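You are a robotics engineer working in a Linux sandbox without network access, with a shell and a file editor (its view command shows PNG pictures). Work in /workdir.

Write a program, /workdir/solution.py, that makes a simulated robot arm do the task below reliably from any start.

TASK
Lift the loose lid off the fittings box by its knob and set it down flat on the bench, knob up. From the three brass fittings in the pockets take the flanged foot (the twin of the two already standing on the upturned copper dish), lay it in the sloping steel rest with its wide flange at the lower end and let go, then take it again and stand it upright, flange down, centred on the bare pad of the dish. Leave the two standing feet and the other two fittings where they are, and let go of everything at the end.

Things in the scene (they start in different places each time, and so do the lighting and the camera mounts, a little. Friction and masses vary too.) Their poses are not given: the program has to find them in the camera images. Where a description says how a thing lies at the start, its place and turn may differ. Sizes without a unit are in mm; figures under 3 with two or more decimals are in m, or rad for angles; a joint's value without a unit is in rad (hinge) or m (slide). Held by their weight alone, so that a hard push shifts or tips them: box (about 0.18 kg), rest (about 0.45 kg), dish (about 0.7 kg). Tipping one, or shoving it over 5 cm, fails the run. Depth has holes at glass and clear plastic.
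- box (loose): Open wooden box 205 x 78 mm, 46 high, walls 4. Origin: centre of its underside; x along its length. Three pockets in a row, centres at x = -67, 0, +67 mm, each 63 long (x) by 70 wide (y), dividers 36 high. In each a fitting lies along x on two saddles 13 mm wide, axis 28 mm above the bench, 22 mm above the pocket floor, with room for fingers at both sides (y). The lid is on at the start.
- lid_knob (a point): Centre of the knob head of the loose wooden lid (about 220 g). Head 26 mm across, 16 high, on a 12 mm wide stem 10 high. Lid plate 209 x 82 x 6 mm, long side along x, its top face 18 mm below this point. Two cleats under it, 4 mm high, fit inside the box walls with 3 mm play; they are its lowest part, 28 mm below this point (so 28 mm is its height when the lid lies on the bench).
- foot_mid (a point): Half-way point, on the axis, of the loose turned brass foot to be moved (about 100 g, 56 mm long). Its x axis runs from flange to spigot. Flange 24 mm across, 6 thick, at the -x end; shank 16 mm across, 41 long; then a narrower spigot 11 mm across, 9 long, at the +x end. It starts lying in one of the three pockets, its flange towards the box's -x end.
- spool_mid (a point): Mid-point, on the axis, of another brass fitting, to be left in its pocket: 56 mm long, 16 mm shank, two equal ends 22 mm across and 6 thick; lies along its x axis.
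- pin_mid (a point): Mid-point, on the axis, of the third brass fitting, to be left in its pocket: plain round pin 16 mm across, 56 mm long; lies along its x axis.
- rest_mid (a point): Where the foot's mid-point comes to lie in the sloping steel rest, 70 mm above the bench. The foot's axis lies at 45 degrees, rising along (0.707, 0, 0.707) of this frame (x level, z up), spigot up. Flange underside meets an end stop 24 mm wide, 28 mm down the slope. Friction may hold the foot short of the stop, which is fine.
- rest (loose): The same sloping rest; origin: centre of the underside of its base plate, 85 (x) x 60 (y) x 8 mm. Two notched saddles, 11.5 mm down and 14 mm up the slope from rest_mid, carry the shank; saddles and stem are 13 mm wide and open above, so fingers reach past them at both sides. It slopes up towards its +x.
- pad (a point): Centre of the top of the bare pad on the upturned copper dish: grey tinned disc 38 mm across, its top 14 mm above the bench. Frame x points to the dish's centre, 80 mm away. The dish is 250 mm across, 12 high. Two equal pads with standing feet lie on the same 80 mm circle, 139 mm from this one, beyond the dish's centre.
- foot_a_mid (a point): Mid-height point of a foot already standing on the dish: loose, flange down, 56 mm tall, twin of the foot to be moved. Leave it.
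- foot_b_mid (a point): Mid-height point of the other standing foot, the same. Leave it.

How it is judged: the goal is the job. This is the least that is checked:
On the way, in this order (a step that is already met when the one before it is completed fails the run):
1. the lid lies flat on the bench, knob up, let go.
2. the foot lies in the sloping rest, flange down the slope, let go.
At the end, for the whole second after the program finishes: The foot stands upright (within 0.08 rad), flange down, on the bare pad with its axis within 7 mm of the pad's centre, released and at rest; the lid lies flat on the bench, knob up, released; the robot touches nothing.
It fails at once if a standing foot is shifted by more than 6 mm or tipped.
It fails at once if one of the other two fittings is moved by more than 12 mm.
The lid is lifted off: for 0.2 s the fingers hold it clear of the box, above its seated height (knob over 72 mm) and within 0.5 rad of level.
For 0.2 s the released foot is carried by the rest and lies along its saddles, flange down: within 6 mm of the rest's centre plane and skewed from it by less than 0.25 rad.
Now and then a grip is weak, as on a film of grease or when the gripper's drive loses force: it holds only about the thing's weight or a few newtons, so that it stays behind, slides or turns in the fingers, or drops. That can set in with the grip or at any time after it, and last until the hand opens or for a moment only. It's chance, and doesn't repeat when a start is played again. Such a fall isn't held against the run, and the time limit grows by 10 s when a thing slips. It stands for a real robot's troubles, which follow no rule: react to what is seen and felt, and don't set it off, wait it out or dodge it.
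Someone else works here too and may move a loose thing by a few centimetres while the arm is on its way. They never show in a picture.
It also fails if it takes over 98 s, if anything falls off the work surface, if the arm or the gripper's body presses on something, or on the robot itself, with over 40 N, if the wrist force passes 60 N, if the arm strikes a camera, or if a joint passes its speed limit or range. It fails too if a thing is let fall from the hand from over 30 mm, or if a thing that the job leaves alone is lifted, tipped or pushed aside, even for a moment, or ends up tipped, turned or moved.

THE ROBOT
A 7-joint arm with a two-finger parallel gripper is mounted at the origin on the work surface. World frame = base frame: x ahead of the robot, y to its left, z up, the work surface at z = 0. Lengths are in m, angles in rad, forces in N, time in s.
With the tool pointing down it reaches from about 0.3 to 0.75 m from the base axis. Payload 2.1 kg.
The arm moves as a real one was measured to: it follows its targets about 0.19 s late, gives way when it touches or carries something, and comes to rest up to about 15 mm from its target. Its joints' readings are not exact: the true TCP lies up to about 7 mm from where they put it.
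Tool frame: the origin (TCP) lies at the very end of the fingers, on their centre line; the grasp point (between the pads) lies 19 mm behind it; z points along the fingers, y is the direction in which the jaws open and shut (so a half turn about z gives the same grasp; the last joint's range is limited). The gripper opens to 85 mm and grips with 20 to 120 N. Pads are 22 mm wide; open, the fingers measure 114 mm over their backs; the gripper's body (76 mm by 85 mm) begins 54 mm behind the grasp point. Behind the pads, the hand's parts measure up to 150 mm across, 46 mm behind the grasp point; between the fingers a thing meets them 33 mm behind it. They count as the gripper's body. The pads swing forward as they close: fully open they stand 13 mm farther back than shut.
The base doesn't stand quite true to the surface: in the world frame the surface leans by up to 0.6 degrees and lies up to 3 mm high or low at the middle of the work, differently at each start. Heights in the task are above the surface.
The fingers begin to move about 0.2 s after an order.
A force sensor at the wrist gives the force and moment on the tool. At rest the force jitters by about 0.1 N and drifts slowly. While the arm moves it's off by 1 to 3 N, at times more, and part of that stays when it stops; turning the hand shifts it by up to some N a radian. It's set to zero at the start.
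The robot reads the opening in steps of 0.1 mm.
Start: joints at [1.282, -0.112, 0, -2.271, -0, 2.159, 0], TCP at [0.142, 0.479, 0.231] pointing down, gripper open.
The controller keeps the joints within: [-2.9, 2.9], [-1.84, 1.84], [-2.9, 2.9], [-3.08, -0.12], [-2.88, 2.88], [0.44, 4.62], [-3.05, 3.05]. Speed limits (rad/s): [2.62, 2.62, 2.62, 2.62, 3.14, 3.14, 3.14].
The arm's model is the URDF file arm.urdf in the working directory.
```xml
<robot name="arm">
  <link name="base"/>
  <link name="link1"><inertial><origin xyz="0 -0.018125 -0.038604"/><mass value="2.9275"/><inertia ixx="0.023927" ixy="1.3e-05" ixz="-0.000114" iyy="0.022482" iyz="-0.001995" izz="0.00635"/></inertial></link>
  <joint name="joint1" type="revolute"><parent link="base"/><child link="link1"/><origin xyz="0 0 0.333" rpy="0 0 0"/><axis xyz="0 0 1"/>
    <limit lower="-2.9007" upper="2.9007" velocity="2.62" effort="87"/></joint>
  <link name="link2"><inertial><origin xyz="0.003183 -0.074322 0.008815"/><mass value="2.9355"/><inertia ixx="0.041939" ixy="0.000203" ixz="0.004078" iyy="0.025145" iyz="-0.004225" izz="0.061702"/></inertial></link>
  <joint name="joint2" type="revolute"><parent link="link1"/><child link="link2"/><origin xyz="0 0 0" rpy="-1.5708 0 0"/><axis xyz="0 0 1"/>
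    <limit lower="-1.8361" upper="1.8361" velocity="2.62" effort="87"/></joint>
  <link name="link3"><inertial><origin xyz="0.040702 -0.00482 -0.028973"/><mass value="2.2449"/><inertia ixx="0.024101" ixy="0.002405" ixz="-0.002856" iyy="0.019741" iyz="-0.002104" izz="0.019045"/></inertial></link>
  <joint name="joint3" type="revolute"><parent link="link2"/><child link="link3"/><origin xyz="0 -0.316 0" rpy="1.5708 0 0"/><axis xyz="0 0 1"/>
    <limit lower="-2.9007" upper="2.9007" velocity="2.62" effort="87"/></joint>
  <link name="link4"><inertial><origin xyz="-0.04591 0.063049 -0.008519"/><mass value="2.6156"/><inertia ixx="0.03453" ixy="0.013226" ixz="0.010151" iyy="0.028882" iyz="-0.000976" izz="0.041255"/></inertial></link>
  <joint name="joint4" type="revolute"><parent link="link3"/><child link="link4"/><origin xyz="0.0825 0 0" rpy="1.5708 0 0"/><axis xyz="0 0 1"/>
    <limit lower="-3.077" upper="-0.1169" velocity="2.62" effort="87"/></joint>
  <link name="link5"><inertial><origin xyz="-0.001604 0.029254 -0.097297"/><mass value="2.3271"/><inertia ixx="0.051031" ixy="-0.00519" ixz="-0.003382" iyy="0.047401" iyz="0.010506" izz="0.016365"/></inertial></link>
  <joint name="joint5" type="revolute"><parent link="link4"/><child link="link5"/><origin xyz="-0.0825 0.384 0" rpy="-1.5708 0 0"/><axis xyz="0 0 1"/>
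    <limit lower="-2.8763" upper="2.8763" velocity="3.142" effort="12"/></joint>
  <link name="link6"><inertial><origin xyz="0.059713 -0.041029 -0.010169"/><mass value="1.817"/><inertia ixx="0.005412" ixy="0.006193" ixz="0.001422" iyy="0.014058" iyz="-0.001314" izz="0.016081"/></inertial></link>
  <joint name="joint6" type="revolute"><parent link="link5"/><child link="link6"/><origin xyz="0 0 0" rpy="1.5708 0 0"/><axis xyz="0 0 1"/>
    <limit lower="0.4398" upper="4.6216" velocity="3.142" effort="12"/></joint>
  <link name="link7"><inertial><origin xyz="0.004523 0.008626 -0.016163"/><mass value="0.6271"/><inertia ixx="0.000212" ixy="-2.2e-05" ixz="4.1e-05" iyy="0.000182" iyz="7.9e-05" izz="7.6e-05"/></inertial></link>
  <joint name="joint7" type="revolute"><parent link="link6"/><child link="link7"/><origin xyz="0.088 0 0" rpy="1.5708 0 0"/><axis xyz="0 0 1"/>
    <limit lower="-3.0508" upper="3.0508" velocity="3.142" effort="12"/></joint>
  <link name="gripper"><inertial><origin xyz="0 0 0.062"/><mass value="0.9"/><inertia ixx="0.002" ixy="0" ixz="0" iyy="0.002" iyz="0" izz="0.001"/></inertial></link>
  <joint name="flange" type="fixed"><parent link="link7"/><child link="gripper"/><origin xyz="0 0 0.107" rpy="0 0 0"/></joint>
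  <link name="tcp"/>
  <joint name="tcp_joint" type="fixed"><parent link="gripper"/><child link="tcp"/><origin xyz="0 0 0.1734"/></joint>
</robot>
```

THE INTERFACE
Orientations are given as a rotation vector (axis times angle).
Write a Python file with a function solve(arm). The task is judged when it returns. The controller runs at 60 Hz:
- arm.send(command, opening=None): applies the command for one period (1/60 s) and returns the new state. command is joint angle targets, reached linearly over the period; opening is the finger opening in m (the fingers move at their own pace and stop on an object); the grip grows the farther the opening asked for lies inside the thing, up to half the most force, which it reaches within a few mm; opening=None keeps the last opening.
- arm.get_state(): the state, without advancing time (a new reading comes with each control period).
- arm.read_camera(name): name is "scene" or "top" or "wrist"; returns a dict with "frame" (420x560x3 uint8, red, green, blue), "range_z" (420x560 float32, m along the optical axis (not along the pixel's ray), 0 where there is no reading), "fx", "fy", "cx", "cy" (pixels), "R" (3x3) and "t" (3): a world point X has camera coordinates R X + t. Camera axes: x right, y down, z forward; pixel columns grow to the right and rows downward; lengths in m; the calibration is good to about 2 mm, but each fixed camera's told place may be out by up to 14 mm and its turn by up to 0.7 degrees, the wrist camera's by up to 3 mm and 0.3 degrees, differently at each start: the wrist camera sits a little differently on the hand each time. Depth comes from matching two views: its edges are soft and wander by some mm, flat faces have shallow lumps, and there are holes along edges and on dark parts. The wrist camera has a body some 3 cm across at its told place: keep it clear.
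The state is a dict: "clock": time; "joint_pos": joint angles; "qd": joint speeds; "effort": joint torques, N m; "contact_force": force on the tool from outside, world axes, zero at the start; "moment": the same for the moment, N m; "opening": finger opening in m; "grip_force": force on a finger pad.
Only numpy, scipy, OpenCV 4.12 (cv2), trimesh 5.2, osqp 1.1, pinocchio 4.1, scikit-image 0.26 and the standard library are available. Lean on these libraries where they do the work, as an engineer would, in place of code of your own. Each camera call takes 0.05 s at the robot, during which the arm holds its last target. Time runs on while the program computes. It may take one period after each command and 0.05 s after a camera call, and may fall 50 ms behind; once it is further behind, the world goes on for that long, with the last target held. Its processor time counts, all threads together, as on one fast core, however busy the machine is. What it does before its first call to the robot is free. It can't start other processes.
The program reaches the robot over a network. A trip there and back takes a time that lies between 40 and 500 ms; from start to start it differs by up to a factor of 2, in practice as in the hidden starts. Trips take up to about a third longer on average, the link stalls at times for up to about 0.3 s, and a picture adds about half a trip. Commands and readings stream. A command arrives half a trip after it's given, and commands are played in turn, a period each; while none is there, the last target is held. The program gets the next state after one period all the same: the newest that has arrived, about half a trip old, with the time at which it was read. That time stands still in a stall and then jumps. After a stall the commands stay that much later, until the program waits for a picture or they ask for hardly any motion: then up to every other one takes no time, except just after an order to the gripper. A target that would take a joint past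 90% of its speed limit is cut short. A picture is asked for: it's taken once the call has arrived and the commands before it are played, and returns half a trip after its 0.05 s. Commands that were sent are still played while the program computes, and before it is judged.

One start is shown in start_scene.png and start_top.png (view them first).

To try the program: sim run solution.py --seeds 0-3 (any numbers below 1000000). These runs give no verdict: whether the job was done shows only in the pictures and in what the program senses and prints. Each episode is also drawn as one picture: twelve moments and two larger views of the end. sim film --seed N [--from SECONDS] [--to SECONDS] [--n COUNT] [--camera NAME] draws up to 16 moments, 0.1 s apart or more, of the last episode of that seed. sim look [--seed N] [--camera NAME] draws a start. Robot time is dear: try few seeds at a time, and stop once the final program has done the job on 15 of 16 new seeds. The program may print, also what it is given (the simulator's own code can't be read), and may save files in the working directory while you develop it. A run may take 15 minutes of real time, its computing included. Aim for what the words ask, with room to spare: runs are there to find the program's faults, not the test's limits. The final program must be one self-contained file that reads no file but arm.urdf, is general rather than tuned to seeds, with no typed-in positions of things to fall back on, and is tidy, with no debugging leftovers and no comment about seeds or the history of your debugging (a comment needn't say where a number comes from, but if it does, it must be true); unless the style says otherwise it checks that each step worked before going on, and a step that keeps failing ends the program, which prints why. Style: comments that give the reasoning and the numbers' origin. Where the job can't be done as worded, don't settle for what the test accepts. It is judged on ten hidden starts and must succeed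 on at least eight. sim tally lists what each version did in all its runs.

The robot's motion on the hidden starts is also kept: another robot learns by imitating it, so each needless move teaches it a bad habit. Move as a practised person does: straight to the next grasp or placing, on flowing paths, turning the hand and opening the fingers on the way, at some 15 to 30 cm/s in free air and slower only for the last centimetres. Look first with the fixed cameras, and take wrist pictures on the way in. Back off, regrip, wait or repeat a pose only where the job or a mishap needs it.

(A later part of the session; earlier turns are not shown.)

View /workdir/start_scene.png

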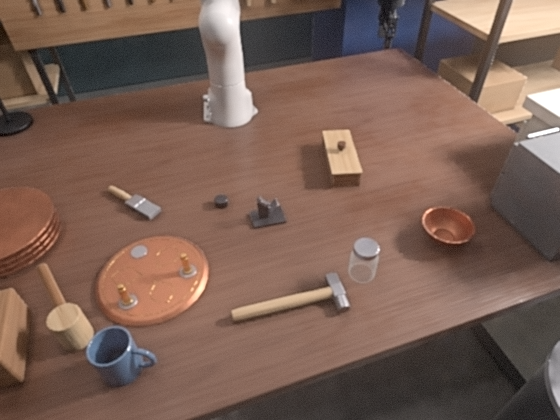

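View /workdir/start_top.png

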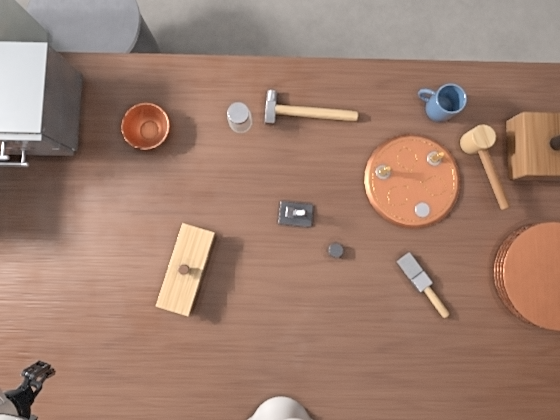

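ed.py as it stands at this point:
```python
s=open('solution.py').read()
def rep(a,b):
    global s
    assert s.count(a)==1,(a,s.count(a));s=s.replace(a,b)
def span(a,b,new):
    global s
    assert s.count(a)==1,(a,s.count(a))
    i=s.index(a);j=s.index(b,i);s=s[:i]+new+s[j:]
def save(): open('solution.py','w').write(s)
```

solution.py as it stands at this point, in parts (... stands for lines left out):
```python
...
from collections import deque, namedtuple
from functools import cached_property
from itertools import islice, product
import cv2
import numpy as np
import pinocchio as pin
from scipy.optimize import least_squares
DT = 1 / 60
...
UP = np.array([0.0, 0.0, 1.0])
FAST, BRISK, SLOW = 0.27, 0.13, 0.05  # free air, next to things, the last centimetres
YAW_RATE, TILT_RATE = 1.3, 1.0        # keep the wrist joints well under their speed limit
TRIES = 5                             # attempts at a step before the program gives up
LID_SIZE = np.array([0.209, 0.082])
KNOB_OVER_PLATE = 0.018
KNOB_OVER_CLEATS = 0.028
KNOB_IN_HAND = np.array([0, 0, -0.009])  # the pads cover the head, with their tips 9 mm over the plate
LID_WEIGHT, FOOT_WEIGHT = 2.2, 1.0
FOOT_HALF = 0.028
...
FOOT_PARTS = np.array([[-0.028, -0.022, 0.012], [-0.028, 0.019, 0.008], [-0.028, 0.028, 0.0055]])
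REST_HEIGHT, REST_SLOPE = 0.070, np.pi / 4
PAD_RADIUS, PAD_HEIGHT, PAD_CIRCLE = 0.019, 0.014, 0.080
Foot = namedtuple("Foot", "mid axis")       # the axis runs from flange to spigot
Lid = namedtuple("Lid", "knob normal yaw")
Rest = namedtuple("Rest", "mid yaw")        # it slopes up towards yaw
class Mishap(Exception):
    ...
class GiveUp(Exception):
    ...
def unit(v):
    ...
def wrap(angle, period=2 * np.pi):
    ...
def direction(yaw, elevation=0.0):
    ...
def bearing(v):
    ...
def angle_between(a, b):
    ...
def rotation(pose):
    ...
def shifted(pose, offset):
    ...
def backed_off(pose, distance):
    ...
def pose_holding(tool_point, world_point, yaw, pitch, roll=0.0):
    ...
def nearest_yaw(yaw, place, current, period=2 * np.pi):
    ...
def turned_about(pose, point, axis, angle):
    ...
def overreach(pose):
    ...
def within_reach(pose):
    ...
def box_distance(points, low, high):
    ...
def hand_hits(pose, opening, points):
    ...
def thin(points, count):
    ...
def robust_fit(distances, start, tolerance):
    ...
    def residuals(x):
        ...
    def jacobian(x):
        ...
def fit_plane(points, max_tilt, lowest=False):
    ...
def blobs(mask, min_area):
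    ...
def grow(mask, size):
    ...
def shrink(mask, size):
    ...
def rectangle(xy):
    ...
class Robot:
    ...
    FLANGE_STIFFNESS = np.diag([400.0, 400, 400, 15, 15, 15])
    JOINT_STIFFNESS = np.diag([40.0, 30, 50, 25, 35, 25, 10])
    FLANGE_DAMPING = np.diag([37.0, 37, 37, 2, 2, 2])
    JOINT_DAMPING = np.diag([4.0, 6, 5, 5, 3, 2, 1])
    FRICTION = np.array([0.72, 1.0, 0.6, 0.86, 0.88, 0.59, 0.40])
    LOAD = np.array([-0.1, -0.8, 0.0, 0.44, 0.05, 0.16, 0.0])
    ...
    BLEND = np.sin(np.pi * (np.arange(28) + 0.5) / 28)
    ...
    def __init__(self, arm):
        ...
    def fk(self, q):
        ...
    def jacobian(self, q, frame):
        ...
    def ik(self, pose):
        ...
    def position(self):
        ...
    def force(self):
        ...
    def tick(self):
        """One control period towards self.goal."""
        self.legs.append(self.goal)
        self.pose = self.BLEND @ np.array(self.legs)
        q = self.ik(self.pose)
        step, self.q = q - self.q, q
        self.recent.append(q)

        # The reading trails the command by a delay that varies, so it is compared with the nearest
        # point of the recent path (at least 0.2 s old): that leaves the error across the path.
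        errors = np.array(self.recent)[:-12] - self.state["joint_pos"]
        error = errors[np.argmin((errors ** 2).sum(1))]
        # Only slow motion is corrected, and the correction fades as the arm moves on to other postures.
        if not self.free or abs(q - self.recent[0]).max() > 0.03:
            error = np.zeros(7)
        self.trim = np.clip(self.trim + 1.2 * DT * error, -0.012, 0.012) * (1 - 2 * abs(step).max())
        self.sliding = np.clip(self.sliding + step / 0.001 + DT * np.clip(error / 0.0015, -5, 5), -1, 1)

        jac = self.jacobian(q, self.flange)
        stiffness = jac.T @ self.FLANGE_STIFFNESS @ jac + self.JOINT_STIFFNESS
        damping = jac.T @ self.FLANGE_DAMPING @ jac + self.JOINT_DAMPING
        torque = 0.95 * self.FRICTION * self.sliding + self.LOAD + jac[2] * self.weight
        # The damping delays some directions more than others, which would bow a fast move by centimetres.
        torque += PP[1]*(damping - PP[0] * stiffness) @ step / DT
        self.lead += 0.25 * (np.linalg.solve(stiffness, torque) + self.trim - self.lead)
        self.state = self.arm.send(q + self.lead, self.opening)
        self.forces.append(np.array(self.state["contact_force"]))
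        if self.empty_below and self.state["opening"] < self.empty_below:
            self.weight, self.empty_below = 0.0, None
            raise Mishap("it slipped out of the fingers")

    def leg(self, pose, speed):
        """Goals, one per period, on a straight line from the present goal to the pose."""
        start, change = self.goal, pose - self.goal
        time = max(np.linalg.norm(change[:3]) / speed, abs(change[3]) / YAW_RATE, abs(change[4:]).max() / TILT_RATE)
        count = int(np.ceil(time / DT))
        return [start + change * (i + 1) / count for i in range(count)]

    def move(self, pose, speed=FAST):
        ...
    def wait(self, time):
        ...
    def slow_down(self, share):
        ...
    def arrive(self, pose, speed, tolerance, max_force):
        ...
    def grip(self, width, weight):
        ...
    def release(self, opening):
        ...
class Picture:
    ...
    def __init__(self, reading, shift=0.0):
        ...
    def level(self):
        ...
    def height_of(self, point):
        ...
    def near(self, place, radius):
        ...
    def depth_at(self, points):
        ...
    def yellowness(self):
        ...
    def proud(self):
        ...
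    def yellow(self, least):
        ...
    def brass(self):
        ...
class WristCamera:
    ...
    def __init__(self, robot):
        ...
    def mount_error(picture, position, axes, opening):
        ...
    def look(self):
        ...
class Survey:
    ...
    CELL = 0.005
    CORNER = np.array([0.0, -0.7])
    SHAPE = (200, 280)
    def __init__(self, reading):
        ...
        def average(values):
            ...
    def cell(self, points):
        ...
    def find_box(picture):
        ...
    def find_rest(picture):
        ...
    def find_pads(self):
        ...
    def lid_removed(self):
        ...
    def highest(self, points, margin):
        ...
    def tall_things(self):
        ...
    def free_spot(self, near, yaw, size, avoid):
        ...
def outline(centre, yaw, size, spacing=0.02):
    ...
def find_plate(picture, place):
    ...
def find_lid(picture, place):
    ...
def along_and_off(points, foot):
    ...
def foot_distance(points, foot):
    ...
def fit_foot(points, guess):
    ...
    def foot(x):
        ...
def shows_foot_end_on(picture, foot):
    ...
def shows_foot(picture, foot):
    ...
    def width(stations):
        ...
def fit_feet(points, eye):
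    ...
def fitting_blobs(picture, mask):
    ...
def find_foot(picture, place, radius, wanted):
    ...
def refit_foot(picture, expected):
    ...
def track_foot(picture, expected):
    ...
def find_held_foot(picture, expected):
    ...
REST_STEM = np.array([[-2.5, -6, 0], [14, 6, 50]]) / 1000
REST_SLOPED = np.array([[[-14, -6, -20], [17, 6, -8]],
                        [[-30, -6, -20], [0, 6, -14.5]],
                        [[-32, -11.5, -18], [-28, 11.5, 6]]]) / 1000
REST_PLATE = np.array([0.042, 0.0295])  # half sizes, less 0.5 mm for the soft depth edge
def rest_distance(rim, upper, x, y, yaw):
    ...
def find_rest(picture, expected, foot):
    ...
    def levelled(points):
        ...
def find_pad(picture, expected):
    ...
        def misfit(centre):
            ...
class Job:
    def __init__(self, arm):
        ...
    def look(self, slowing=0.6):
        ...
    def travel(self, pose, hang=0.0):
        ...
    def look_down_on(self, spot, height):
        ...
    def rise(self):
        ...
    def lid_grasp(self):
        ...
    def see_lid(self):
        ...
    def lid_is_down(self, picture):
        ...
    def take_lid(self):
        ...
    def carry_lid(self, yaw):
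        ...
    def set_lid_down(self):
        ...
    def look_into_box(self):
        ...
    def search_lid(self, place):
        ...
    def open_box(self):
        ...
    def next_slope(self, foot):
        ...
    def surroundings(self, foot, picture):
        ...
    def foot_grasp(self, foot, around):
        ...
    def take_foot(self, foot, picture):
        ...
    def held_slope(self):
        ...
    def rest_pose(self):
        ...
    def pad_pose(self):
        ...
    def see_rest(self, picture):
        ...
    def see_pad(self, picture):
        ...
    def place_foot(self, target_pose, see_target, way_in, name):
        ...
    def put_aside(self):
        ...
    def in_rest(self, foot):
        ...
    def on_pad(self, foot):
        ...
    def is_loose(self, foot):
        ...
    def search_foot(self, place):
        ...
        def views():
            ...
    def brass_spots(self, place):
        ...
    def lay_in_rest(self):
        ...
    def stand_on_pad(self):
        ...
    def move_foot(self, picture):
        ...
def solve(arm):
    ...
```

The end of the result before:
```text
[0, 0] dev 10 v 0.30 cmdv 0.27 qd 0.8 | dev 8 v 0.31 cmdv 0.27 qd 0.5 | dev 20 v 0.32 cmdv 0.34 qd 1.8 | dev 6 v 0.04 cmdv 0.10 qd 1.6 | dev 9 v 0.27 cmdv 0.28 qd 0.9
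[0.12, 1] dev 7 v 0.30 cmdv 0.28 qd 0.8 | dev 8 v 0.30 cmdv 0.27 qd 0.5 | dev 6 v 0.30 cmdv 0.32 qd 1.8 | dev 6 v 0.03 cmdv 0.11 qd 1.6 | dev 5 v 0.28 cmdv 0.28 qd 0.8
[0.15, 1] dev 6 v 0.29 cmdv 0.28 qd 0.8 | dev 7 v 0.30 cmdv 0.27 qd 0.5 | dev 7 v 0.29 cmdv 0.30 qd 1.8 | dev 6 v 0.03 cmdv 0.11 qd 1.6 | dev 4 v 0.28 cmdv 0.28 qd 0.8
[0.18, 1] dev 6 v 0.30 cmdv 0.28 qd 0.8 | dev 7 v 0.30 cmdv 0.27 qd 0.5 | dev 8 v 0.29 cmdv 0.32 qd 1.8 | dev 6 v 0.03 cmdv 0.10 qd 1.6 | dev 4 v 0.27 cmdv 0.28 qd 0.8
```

```bash
cd /workdir; python3 - <<'E'
from ed import *
rep("PP=[0,0]\n","");rep("PP[1]*(damping - PP[0] * stiffness)","(damping - 0.13 * stiffness)")
rep("which would bow a fast move by centimetres.","which would bow a fast move by centimetres.\n        # This evens the delay out to 0.13 s.")
rep("        time = max(np.linalg.norm(change[:3]) / speed, abs(change[3]) / YAW_RATE, abs(change[4:]).max() / TILT_RATE)\n","        turning = np.linalg.norm(change[3:] / [YAW_RATE, TILT_RATE, TILT_RATE])\n        time = max(np.linalg.norm(change[:3]) / speed, turning)\n")
save()
E
sed -n '/^class Robot/,/^class Picture/p;/^class Job/,$p' solution.py; awk 'length>125{print FILENAME": "FNR": "length}' solution.py; wc -l solution.py
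```

```text
class Robot:
    """Streams smooth Cartesian motion to the arm and makes up for its joint friction."""

    # The arm's servo, fitted to logged joint torques: a damped spring at the flange and one in each joint,
    # against dry friction and a steady load that its gravity compensation misses.
    FLANGE_STIFFNESS = np.diag([400.0, 400, 400, 15, 15, 15])
    JOINT_STIFFNESS = np.diag([40.0, 30, 50, 25, 35, 25, 10])
    FLANGE_DAMPING = np.diag([37.0, 37, 37, 2, 2, 2])
    JOINT_DAMPING = np.diag([4.0, 6, 5, 5, 3, 2, 1])
    FRICTION = np.array([0.72, 1.0, 0.6, 0.86, 0.88, 0.59, 0.40])
    LOAD = np.array([-0.1, -0.8, 0.0, 0.44, 0.05, 0.16, 0.0])

    # Straight legs are averaged over this window, which rounds corners and eases starts and stops.
    BLEND = np.sin(np.pi * (np.arange(28) + 0.5) / 28)
    BLEND /= BLEND.sum()

    def __init__(self, arm):
        self.model = pin.buildModelFromUrdf("arm.urdf")
        self.data = self.model.createData()
        self.tcp, self.flange = self.model.getFrameId("tcp"), self.model.getFrameId("gripper")
        self.low = self.model.lowerPositionLimit + 0.08
        self.high = self.model.upperPositionLimit - 0.08
        self.arm = arm
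        self.state = arm.get_state()
        self.q = np.array(self.state["joint_pos"])
        position, axes = self.fk(self.q)
        self.goal = np.r_[position, bearing(axes[:, 0]), 0, 0]
        self.pose = self.goal.copy()
        self.legs = deque([self.goal] * len(self.BLEND), len(self.BLEND))
        self.recent = deque([self.q] * 32, 32)
        self.forces = deque([np.zeros(3)] * 4, 4)
        self.sliding = np.zeros(7)   # side of its friction band on which each joint is pushed, -1 to 1
        self.trim = np.zeros(7)      # integrated joint error
        self.lead = np.zeros(7)      # joint target minus wanted joint angle
        self.opening = 0.085
        self.weight = 0.0            # of what the hand carries
        self.empty_below = None      # while carrying: a smaller opening means that the thing is gone
        self.free = True             # errors are integrated only while nothing holds the hand back

    def fk(self, q):
        pin.framesForwardKinematics(self.model, self.data, np.asarray(q))
        frame = self.data.oMf[self.tcp]
        return frame.translation.copy(), frame.rotation.copy()

    def jacobian(self, q, frame):
        return pin.computeFrameJacobian(self.model, self.data, q, frame, pin.LOCAL_WORLD_ALIGNED)

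    def ik(self, pose):
        """Damped least squares from the last solution; the spare joint centres the elbow while moving."""
        q, axes = self.q, rotation(pose)
        for _ in range(2):
            position, now = self.fk(q)
            error = np.r_[pose[:3] - position, pin.log3(axes @ now.T)]
            jac = self.jacobian(q, self.tcp)
            inverse = jac.T @ np.linalg.inv(jac @ jac.T + 1e-4 * np.eye(6))
            pull = np.zeros(7)
            pull[2] = -8 * q[2] * np.linalg.norm(error[:3])
            q = np.clip(q + inverse @ (error - jac @ pull) + pull, self.low, self.high)
        return self.q + (q - self.q) * min(1, 1.8 * DT / (abs(q - self.q).max() + 1e-12))

    @property
    def position(self):
        return self.fk(self.state["joint_pos"])[0]

    @property
    def force(self):
        return np.mean(self.forces, 0)

    def tick(self):
        """One control period towards self.goal."""
        self.legs.append(self.goal)
        self.pose = self.BLEND @ np.array(self.legs)
        q = self.ik(self.pose)
        step, self.q = q - self.q, q
        self.recent.append(q)

        # The reading trails the command by a delay that varies, so it is compared with the nearest
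        # point of the recent path (at least 0.2 s old): that leaves the error across the path.
        errors = np.array(self.recent)[:-12] - self.state["joint_pos"]
        error = errors[np.argmin((errors ** 2).sum(1))]
        # Only slow motion is corrected, and the correction fades as the arm moves on to other postures.
        if not self.free or abs(q - self.recent[0]).max() > 0.03:
            error = np.zeros(7)
        self.trim = np.clip(self.trim + 1.2 * DT * error, -0.012, 0.012) * (1 - 2 * abs(step).max())
        self.sliding = np.clip(self.sliding + step / 0.001 + DT * np.clip(error / 0.0015, -5, 5), -1, 1)

        jac = self.jacobian(q, self.flange)
        stiffness = jac.T @ self.FLANGE_STIFFNESS @ jac + self.JOINT_STIFFNESS
        damping = jac.T @ self.FLANGE_DAMPING @ jac + self.JOINT_DAMPING
        torque = 0.95 * self.FRICTION * self.sliding + self.LOAD + jac[2] * self.weight
        # The damping delays some directions more than others, which would bow a fast move by centimetres.
        # This evens the delay out to 0.13 s.
        torque += (damping - 0.13 * stiffness) @ step / DT
        self.lead += 0.25 * (np.linalg.solve(stiffness, torque) + self.trim - self.lead)
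        self.state = self.arm.send(q + self.lead, self.opening)
        self.forces.append(np.array(self.state["contact_force"]))
        if self.empty_below and self.state["opening"] < self.empty_below:
            self.weight, self.empty_below = 0.0, None
            raise Mishap("it slipped out of the fingers")

    def leg(self, pose, speed):
        """Goals, one per period, on a straight line from the present goal to the pose."""
        start, change = self.goal, pose - self.goal
        turning = np.linalg.norm(change[3:] / [YAW_RATE, TILT_RATE, TILT_RATE])
        time = max(np.linalg.norm(change[:3]) / speed, turning)
        count = int(np.ceil(time / DT))
        return [start + change * (i + 1) / count for i in range(count)]

    def move(self, pose, speed=FAST):
        """Head for the pose. It returns with the arm still under way, so the next move flows on."""
        for self.goal in self.leg(pose, speed):
            self.tick()

    def wait(self, time):
        for _ in range(round(time / DT)):
            self.tick()

    def slow_down(self, share):
        """Run out that share of the blend, before a picture holds the targets for a moment.

        From half speed, the arm's lag carries it through the hold without a stop.
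        """
        self.wait(share * len(self.BLEND) * DT)

    def arrive(self, pose, speed, tolerance, max_force):
        """Move to the pose and see the arm get there. Stops and returns False if it meets something.

        It returns up to 3 mm early, which the arm makes up before the fingers answer an order.
        """
        unloaded = self.force
        ahead = unit(pose[:3] - self.pose[:3] + 1e-9)
        for self.goal in self.leg(pose, speed) + [pose] * (len(self.BLEND) + 45):
            self.tick()
            if (unloaded - self.force) @ ahead > max_force:
                self.goal = np.r_[self.position + 0.001 * ahead, self.pose[3:]]
                self.legs.extend(np.linspace(self.pose, self.goal, len(self.BLEND)))
                return False
            error = pose[:3] - self.position
            if self.goal is pose and error @ ahead < 0.003 and np.linalg.norm(np.cross(error, ahead)) < tolerance:
                break
        return True

    def grip(self, width, weight):
        """Close on a thing of the given width, and check that it is there and that the pads press on it."""
        self.opening, self.free = 0.0, False
        before, openings = self.state["opening"], deque(maxlen=5)
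        for _ in range(round(1.5 / DT)):
            self.tick()
            openings.append((self.state["clock"], self.state["opening"]))
            time, travel = np.ptp(openings, axis=0)
            if self.state["opening"] < before - 0.003 and time > 3 * DT and travel < 0.0003:
                break
        self.free = True
        # Measured on knob and shank: the pads give 0.04 mm for each newton of grip.
        felt = self.state["opening"] + 4e-5 * self.state["grip_force"]
        if abs(felt - width) > 0.12 * width:
            raise Mishap(f"the fingers closed on {1000 * felt:.0f} mm, not {1000 * width:.0f}")
        if self.state["grip_force"] < 3 * weight:
            raise Mishap(f"the fingers press with only {self.state['grip_force']:.1f} N")
        self.weight, self.empty_below = weight, 0.4 * width

    def release(self, opening):
        """Open the fingers, and return as soon as they are clear of the thing."""
        clear = min(self.state["opening"] + 0.008, opening - 0.002)
        self.opening, self.empty_below, self.free = opening, None, False
        for _ in range(round(1.5 / DT)):
            self.tick()
            if self.state["grip_force"] < 10:
                self.weight = 0.0
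            if self.state["opening"] > clear:
                break
        self.weight, self.free = 0.0, True


# ---------------------------------------------------------------- pictures

class Picture:
class Job:
    def __init__(self, arm):
        self.robot = Robot(arm)
        self.survey = Survey(arm.read_camera("top"))
        self.camera = WristCamera(self.robot)
        self.lid = Lid(self.survey.knob, UP, self.survey.box_yaw)
        self.rest, self.pad = self.survey.rest, self.survey.pad
        self.box = None          # the lid as it was seen on the box
        self.bias = np.zeros(3)  # wrist camera's places minus top camera's
        self.bench = 0.0         # the bench's height by the box, as the joints read it
        self.held = None         # the foot in the tool frame
        self.rested = False

    def look(self, slowing=0.6):
        self.robot.slow_down(slowing)
        return self.camera.look()

    def travel(self, pose, hang=0.0):
        """Go to a pose, arching over what stands on the way. A carried thing hangs that far under the TCP."""
        robot = self.robot
        start = robot.goal
        distance = np.linalg.norm(pose[:2] - start[:2])
        clear = self.survey.highest(np.linspace(start[:3], pose[:3], 40) - self.bias, 0.06) + hang + 0.02
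        if distance > 0.06 and clear > min(start[2], pose[2]):
            for share in (0.02 / distance, 1 - 0.03 / distance):
                via = start + share * (pose - start)
                via[2] = max(via[2], clear)
                robot.move(via)
        robot.move(pose)

    def look_down_on(self, spot, height):
        """A picture with the spot in its middle, clear of the fingers."""
        yaw = bearing(spot) + np.clip(self.robot.goal[3] - bearing(spot), -2.4, 2.4)
        self.robot.move(within_reach(np.r_[spot[:2] + 0.02 * direction(yaw)[:2], height, yaw, -0.25, 0]))
        return self.look(1.3)

    def rise(self):
        """Straight up, to where the fingers are clear of everything on the bench."""
        goal = self.robot.goal
        self.robot.move(within_reach(shifted(goal, max(0.115 - goal[2], 0) * UP)), BRISK)

    # ---- the lid

    def lid_grasp(self):
        """Jaws across the lid, and square to it if it has come to lie tilted."""
        knob, normal, yaw = self.lid
        yaw = nearest_yaw(yaw, knob, bearing(knob), np.pi)
        pitch, roll = 0.0, 0.0
        if normal[2] < np.cos(0.06):
            pitch, roll = -np.arcsin(normal @ direction(yaw)), -np.arcsin(normal @ direction(yaw + np.pi / 2))
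        return pose_holding(KNOB_IN_HAND, knob, yaw, pitch, roll)

    def see_lid(self):
        picture = self.look()
        lid = find_lid(picture, self.lid.knob)
        if lid is None:
            raise Mishap("the lid's knob isn't in sight")
        self.lid, self.bench = lid, lid.knob[2] - picture.height_of(lid.knob)

    def lid_is_down(self, picture):
        """Whether the lid's plate is level and, on its cleats, 10 mm over the bench."""
        plate = find_plate(picture, self.lid.knob)
        if plate is None:
            return False
        origin, normal, _ = plate
        height = KNOB_OVER_CLEATS - KNOB_OVER_PLATE
        return angle_between(normal, picture.normal) < 0.05 and abs(picture.height_of(origin) - height) < 0.003

    def take_lid(self):
        robot = self.robot
        robot.move(backed_off(self.lid_grasp(), 0.03), BRISK)
        self.see_lid()
        if self.box is None or self.lid.normal[2] > 0.998 and abs(self.lid.knob[2] - self.box.knob[2]) < 0.003:
            self.box = self.lid
        if np.linalg.norm((self.lid_grasp() - robot.goal)[:2]) > 0.012:
            robot.move(backed_off(self.lid_grasp(), 0.025), BRISK)
        if not robot.arrive(self.lid_grasp(), 1.5 * SLOW, 0.004, 8):
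            raise Mishap("the fingers met something on the way to the knob")
        robot.grip(0.026, LID_WEIGHT)

    def carry_lid(self, yaw):
        """Lift the held lid and bring it over a free place on the bench."""
        robot = self.robot
        # The lid stays off the box, and off the way from there to the rest.
        avoid = np.r_[outline(self.box.knob, self.box.yaw, LID_SIZE), np.linspace(self.box.knob, self.rest.mid, 30)[:, :2]]
        spot = self.survey.free_spot(robot.goal[:3] - self.bias, yaw, LID_SIZE, avoid - self.bias[:2]) + self.bias[:2]
        # The cleats, 19 mm under the fingertips, pass 25 mm over the box and whatever else is on the way.
        swept = np.linspace(robot.goal[:2], spot, 10)[:, None] + outline(-self.bias, yaw, LID_SIZE)
        carry = max(robot.goal[2] + 0.015, self.bench + self.survey.highest(swept, 0.015) + 0.044)
        robot.move(np.r_[robot.goal[:2], carry, yaw, 0, 0], 0.7 * BRISK)
        robot.move(np.r_[spot, carry, yaw, 0, 0], 0.8 * FAST)
        robot.move(np.r_[spot, self.bench + 0.045, yaw, 0, 0], BRISK)

    def set_lid_down(self):
        robot = self.robot
        yaw = robot.goal[3]
        for _ in range(TRIES):
            self.carry_lid(yaw)
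            # The plate shows whether the lid has slid or tilted in the fingers.
            picture = self.look()
            knob, normal = picture.tcp + picture.tool_axes @ KNOB_IN_HAND, -picture.tool_axes[:, 2]
            plate = find_plate(picture, picture.tcp)
            if plate:
                origin, normal, _ = plate
                knob += (KNOB_OVER_PLATE - (knob - origin) @ normal) * normal
            pitch = np.arcsin(picture.tool_axes[2, 0]) + np.arcsin((normal - picture.normal) @ direction(yaw))
            place = np.r_[robot.goal[:2], knob[2] + KNOB_OVER_CLEATS - picture.height_of(knob)]
            pose = pose_holding((knob - picture.tcp) @ picture.tool_axes, place, yaw, np.clip(pitch, -0.6, 0.6))
            robot.move(shifted(pose, 0.018 * UP), BRISK)
            robot.arrive(pose, 0.8 * SLOW, 0.0025, 4)
            if robot.position[2] < pose[2] + 0.008:
                robot.release(0.07)
                self.lid = Lid(place, UP, yaw)
                return
            print("lid: it met something on the bench, trying another place")
            self.survey.taken[self.survey.cell(outline(place - self.bias, yaw, LID_SIZE / 2))] = True
        raise GiveUp("the lid finds no free place on the bench")

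    def look_into_box(self):
        """A picture from where all three pockets show past the hand."""
< truncated lines 298-353 >
... own[own] = foot_distance(picture.points[own], foot) < 0.002
        # The soft edges of foot and fingers trail off into points in mid-air, so they are left out too.
        others = picture.near(foot.mid, 0.085) & (picture.height > 0.004) & ~grow(own, 11) & ~grow(picture.hand, 15)
        points = thin(picture.points[others], 3000)
        tall = self.survey.tall_things() + self.bias + self.bench * UP
        # The top camera's places are too rough for what is close by.
        tall = tall[abs(np.linalg.norm((tall - foot.mid)[:, :2], axis=1) - 0.11) < 0.05]
        return np.r_[points[foot_distance(points, foot) > 0.0045], tall] - foot.mid

    def foot_grasp(self, foot, around):
        """Pose and opening for taking the foot, as near the ideal as the reach and the things round it allow."""
        slope = np.arcsin(foot.axis[2])
        turn = self.next_slope(foot) - slope
        current = self.robot.goal[3]
        # With the camera on the flange's side (side 1) it sees the foot best. A standing foot has no sides.
        sides = [(current, 1)] if foot.axis[2] > 0.99 else [(bearing(foot.axis), 1), (bearing(foot.axis) + np.pi, -1)]
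        # Lean is the share of the turn made up in advance; slide is a shift along the foot, spin a swing round it.
        options = []
        for yaw, side in sides:
            yaw = nearest_yaw(yaw, foot.mid, current)
            turning = 0.3 * abs(yaw - current) + 1.2 * (side < 0) + 9 * (abs(yaw - bearing(foot.mid)) > 2.8)
            for lean, slide, spin, opening in product((0.5, 0.35, 0.2, 0, 0.7), (0, 0.007, -0.005, 0.012),
                                                      (0, 0.35, -0.35, 0.8, -0.8, 1.5, -1.5), (0.03, 0.024)):
                cost = turning + abs(lean - 0.5) + 50 * abs(slide) + 1.5 * abs(spin) + 50 * (0.03 - opening)
                options.append((cost, yaw, -side * lean * turn, slope + lean * turn, slide, spin, opening))

        ground = foot.mid[2] + np.min(FOOT_PARTS[:, :2] * np.sin(slope) - FOOT_PARTS[:, 2:] * np.cos(slope))
        best_cost, best = np.inf, None
        for cost, yaw, pitch, steepness, slide, spin, opening in sorted(options):
            if cost >= best_cost:
                break
            if steepness > 0.7:
                # End on: the upper half of the shank lies along the middle of the pads.
                along, depth = 0.008, 0.012
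            else:
                # Across, at the centre of mass, and so shallow that the tips stay above the rest's bed.
                along, depth = -0.004, 0.006
            pose = pose_holding(np.array([0, 0, -depth]), foot.mid + (along + slide) * foot.axis, yaw, pitch)
            pose = turned_about(pose, foot.mid, foot.axis, spin)
            # The pads' lowest corner stays 2 mm off what the foot lies on, at the price of a shallower grip.
            axes = rotation(pose)
            raised = max(0, ground + 0.002 + abs(axes[2, :2]) @ [0.011, opening / 2 + 0.008] - pose[2])
            pose = shifted(pose, raised * UP)
            if raised > 0.005 or axes[2, 2] > -0.7:
                continue
            # A few hits are stray points from the depth picture's soft edges.
            hits = hand_hits(pose, opening, foot.mid + around)
            cost += 80 * raised + 100 * overreach(backed_off(pose, 0.03)) + 0.3 * max(hits - 2, 0)
            if cost < best_cost and hits < 15 and overreach(pose) < 0.025:
                best_cost, best = cost, (pose, opening)
        if best is None:
            raise GiveUp("the foot lies where the fingers can't get at it without pushing something")
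        return best

    def take_foot(self, foot, picture):
        robot = self.robot
        around = self.surroundings(foot, picture)
        pose, robot.opening = self.foot_grasp(foot, around)
        for _ in range(TRIES):
            off = pose - robot.goal
            aside = np.linalg.norm(np.cross(off[:3], rotation(pose)[:, 2]))
            if np.linalg.norm(off[:3]) < 0.04 and aside < 0.012 and abs(off[3:]).max() < 0.2:
                break
            if abs(off[3]) > 0.5:
                self.rise()
                robot.move(within_reach(np.r_[backed_off(pose, 0.05)[:2], robot.goal[2], pose[3:]]))
            if np.linalg.norm(off[:3]) > 0.05:
                robot.move(within_reach(backed_off(pose, 0.05)), 0.7 * FAST)
            robot.move(backed_off(pose, 0.03), BRISK)
            picture = self.look()
            before, foot = foot, track_foot(picture, foot) or find_foot(picture, foot.mid, 0.1, self.is_loose)
            if foot is None:
                raise Mishap("it is no longer in sight")
            # From close up the hand hides much, so the earlier view is kept unless things have moved.
            kept = around if np.linalg.norm(foot.mid - before.mid) < 0.008 else around[:0]
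            around = np.r_[kept, self.surroundings(foot, picture)]
            pose, robot.opening = self.foot_grasp(foot, around)
        else:
            raise Mishap("it doesn't keep still")
        if not robot.arrive(pose, SLOW, 0.0028, 7):
            raise Mishap("the fingers met something on the way to it")
        robot.grip(0.016, FOOT_WEIGHT)
        position, axes = robot.fk(robot.state["joint_pos"])
        self.held = Foot((foot.mid - position) @ axes * [1, 0, 1], unit(foot.axis @ axes * [1, 0, 1]))
        if self.in_rest(foot):
            # Straight up, the flange would graze the lower saddle.
            robot.move(shifted(pose, 0.025 * direction(self.rest.yaw, 2.0)), 0.7 * BRISK)
            robot.move(shifted(robot.goal, 0.015 * UP), BRISK)
        else:
            # A pocket leaves 3.5 mm at either end until the foot is over the walls.
            robot.move(shifted(pose, 0.015 * UP), 0.7 * BRISK)
            robot.move(shifted(pose, 0.05 * UP), BRISK)

    def held_slope(self):
        """Slope of the held foot's axis when the hand is upright, counted from tool x."""
        return np.arctan2(-self.held.axis[2], self.held.axis[0])

    def rest_pose(self):
        """The foot 1 mm over the saddles and 3 mm short of the stop, to slide home when let go."""
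        pitch, yaw = min((wrap(REST_SLOPE - self.held_slope()), self.rest.yaw),
                         (wrap(np.pi - REST_SLOPE - self.held_slope()), self.rest.yaw + np.pi), key=lambda o: abs(o[0]))
        mid = self.rest.mid + 0.003 * direction(self.rest.yaw, REST_SLOPE) + 0.001 * direction(self.rest.yaw, REST_SLOPE + np.pi / 2)
        return pose_holding(self.held.mid, mid, nearest_yaw(yaw, mid, self.robot.goal[3]), pitch)

    def pad_pose(self):
        """The foot upright with its flange just on the pad. Any yaw will do, so the hand keeps its own."""
        yaw = bearing(self.pad) + np.clip(self.robot.goal[3] - bearing(self.pad), -2.4, 2.4)
        return pose_holding(self.held.mid, self.pad + (FOOT_HALF - 0.0005) * UP, yaw, wrap(np.pi / 2 - self.held_slope()))

    def see_rest(self, picture):
        held = Foot(picture.tcp + picture.tool_axes @ self.held.mid, picture.tool_axes @ self.held.axis)
        rest = find_rest(picture, self.rest, held)
        self.rest = rest or self.rest
        return rest is not None

    def see_pad(self, picture):
        pad = find_pad(picture, self.pad)
        self.pad = self.pad if pad is None else pad
        return pad is not None

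    def place_foot(self, target_pose, see_target, way_in, name):
        """Carry the foot to a target, looking at both from 60 and from 15 mm, and let go. way_in points back from it."""
        robot = self.robot
        self.travel(shifted(target_pose(), 0.06 * UP), 0.03)
        seen, misses = False, 0
        for _ in range(2 + TRIES):
            picture = self.look(0.6 if seen else 0.75)
            self.held = find_held_foot(picture, self.held) or self.held
            seen = see_target(picture) or seen
            pose = target_pose()
            if abs(pose[4]) > 0.95:
                self.put_aside()
                raise Mishap("it turned too far in the fingers")
            if not seen:
                misses += 1
                robot.move(shifted(pose, 0.09 * UP + 0.04 * direction(2.1 * misses)))
                continue
            near = shifted(pose, 0.015 * way_in())
            off = near - robot.goal
            if np.linalg.norm(off[:3]) > 0.006 or abs(off[3:]).max() > 0.12:
                if np.linalg.norm(np.cross(off[:3], way_in())) > 0.012:
                    robot.move(shifted(pose, 0.04 * way_in()), BRISK)
                robot.move(near, BRISK)
                continue
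            robot.arrive(pose, 0.7 * SLOW, 0.0015, 3.5)
            if np.linalg.norm(robot.position - pose[:3]) < 0.005:
                robot.release(0.036)
                position, axes = robot.fk(robot.state["joint_pos"])
                return Foot(position + axes @ self.held.mid, axes @ self.held.axis)
            print(f"foot: it met the {name} too early, aiming again")
            robot.move(near, SLOW)
        self.put_aside()
        raise Mishap(f"it couldn't be lined up with the {name}")

    def put_aside(self):
        """Lower the held foot until it touches a free part of the bench, and let go."""
        robot = self.robot
        avoid = outline(self.lid.knob - self.bias, self.lid.yaw, LID_SIZE)
        spot = self.survey.free_spot(robot.goal[:3] - self.bias, 0, np.array([0.1, 0.1]), avoid) + self.bias[:2]
        self.travel(np.r_[spot, 0.08, robot.goal[3], 0, 0], 0.05)
        picture = self.look()
        bench = picture.tcp[2] - picture.height_of(picture.tcp)
        robot.arrive(np.r_[spot, bench + 0.003, robot.goal[3:]], SLOW, 0.002, 3.5)
        robot.release(0.036)

    def in_rest(self, foot):
        offset = foot.mid - self.rest.mid
        slope = direction(self.rest.yaw, REST_SLOPE)
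        return np.linalg.norm(np.cross(offset, slope)) < 0.005 and abs(offset @ slope) < 0.012 and angle_between(foot.axis, slope) < 0.17

    def on_pad(self, foot):
        base = foot.mid - FOOT_HALF * foot.axis
        return foot.axis[2] > np.cos(0.15) and np.linalg.norm((base + foot.mid)[:2] / 2 - self.pad[:2]) < 0.005

    def is_loose(self, foot):
        """Whether a foot is not one of the two that stand on the dish."""
        standing = self.survey.standing + (self.pad - self.survey.pad)[:2]
        return abs(foot.axis[2]) < 0.9 or np.linalg.norm(standing - foot.mid[:2], axis=1).min() > 0.05

    def search_foot(self, place):
        """Look for the foot where it was last, then from higher up, then at brass that any camera shows."""
        robot = self.robot
        robot.opening = 0.07
        glimpses, visited = [], [place]

        def views():
            yield place, 0.15
            yield place, 0.25
            for spots in (lambda: glimpses[:], lambda: self.brass_spots(place)):
                for spot in spots():
                    if min(np.linalg.norm((spot - other)[:2]) for other in visited) > 0.05:
                        visited.append(spot)
                        yield spot, 0.15
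        self.rise()
        for spot, height in islice(views(), 9):
            picture = self.look_down_on(spot, height)
            foot = find_foot(picture, spot, 0.35, self.is_loose)
            if foot and np.linalg.norm(foot.mid[:2]) > 0.8:
                raise GiveUp("the foot has rolled out of reach")
            if foot:
                return foot, picture
            for points in fitting_blobs(picture, picture.yellow(6) & picture.near((0, 0), 0.8)):
                foot, explained = fit_feet(points, picture.eye)[0]
                if explained > 0.9 and self.is_loose(foot):
                    glimpses.append(foot.mid)
        raise GiveUp("the foot is nowhere in sight")

    def brass_spots(self, place):
        """Places of yellow things of the foot's length in the fixed cameras, nearest first."""
        spots = []
        for name in ("scene", "top"):
            picture = Picture(self.robot.arm.read_camera(name))
            picture.level()
            brass = picture.yellow(5) & (picture.saturation > 80) & picture.near((0, 0), 0.8) & ~picture.near((0, 0), 0.25) & (abs(picture.height) < 0.05)
            for blob in blobs(brass, 15):
                points = picture.points[blob]
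                spot = points.mean(0)
                if 0.025 < rectangle(points[:, :2])[1] < 0.075:
                    spots.append(spot)
        return sorted(spots, key=lambda spot: np.linalg.norm(spot - place))

    def lay_in_rest(self):
        """Returns the foot as it is then seen, and the picture."""
        robot = self.robot
        foot = self.place_foot(self.rest_pose, self.see_rest, lambda: direction(self.rest.yaw, 2.0), "rest")
        # The open fingers swing round the foot to the next grip, a little way back for the look.
        yaw = robot.goal[3]
        side = np.sign(np.cos(yaw - self.rest.yaw))
        robot.move(pose_holding(np.array([0, 0, 0.006]), self.rest.mid + 0.006 * foot.axis, yaw, -side * np.pi / 8), BRISK)
        picture = self.look()
        return track_foot(picture, Foot(self.rest.mid, direction(self.rest.yaw, REST_SLOPE))), picture

    def stand_on_pad(self):
        """Returns the foot as it is then seen, and the picture."""
        robot = self.robot
        foot = self.place_foot(self.pad_pose, self.see_pad, lambda: UP, "pad")
        robot.move(backed_off(robot.goal, 0.05), BRISK)
        picture = self.look()
        self.see_pad(picture)
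        return track_foot(picture, foot), picture

    def move_foot(self, picture):
        robot = self.robot
        place = self.box.knob
        foot = find_foot(picture, place, 0.15, self.is_loose)
        # Two rounds do the job; the others are for mishaps.
        for _ in range(2 + TRIES):
            if foot is None:
                foot, picture = self.search_foot(place)
            if np.linalg.norm(foot.mid - self.rest.mid) < 0.05:
                self.rest = find_rest(picture, self.rest, foot) or self.rest
                self.rested = self.rested or self.in_rest(foot)
            if self.rested and self.on_pad(foot):
                return
            try:
                upright = self.next_slope(foot) > REST_SLOPE
                self.take_foot(foot, picture)
                foot, picture = self.stand_on_pad() if upright else self.lay_in_rest()
                place = self.pad if upright else self.rest.mid
            except Mishap as mishap:
                print("foot:", mishap)
                foot, place = None, robot.position
                robot.release(0.03)
        if foot is None or not (self.rested and self.on_pad(foot)):
            raise GiveUp("the foot couldn't be stood on the pad")


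def solve(arm):
    try:
        job = Job(arm)
        job.move_foot(job.open_box())
        job.robot.wait(0.2)
        print("done: the lid lies on the bench and the foot stands on the pad")
    except (GiveUp, Mishap) as reason:
        print("stopped:", reason)
solution.py: 1124: 133
solution.py: 1191: 137
solution.py: 1236: 154
1297 solution.py
```

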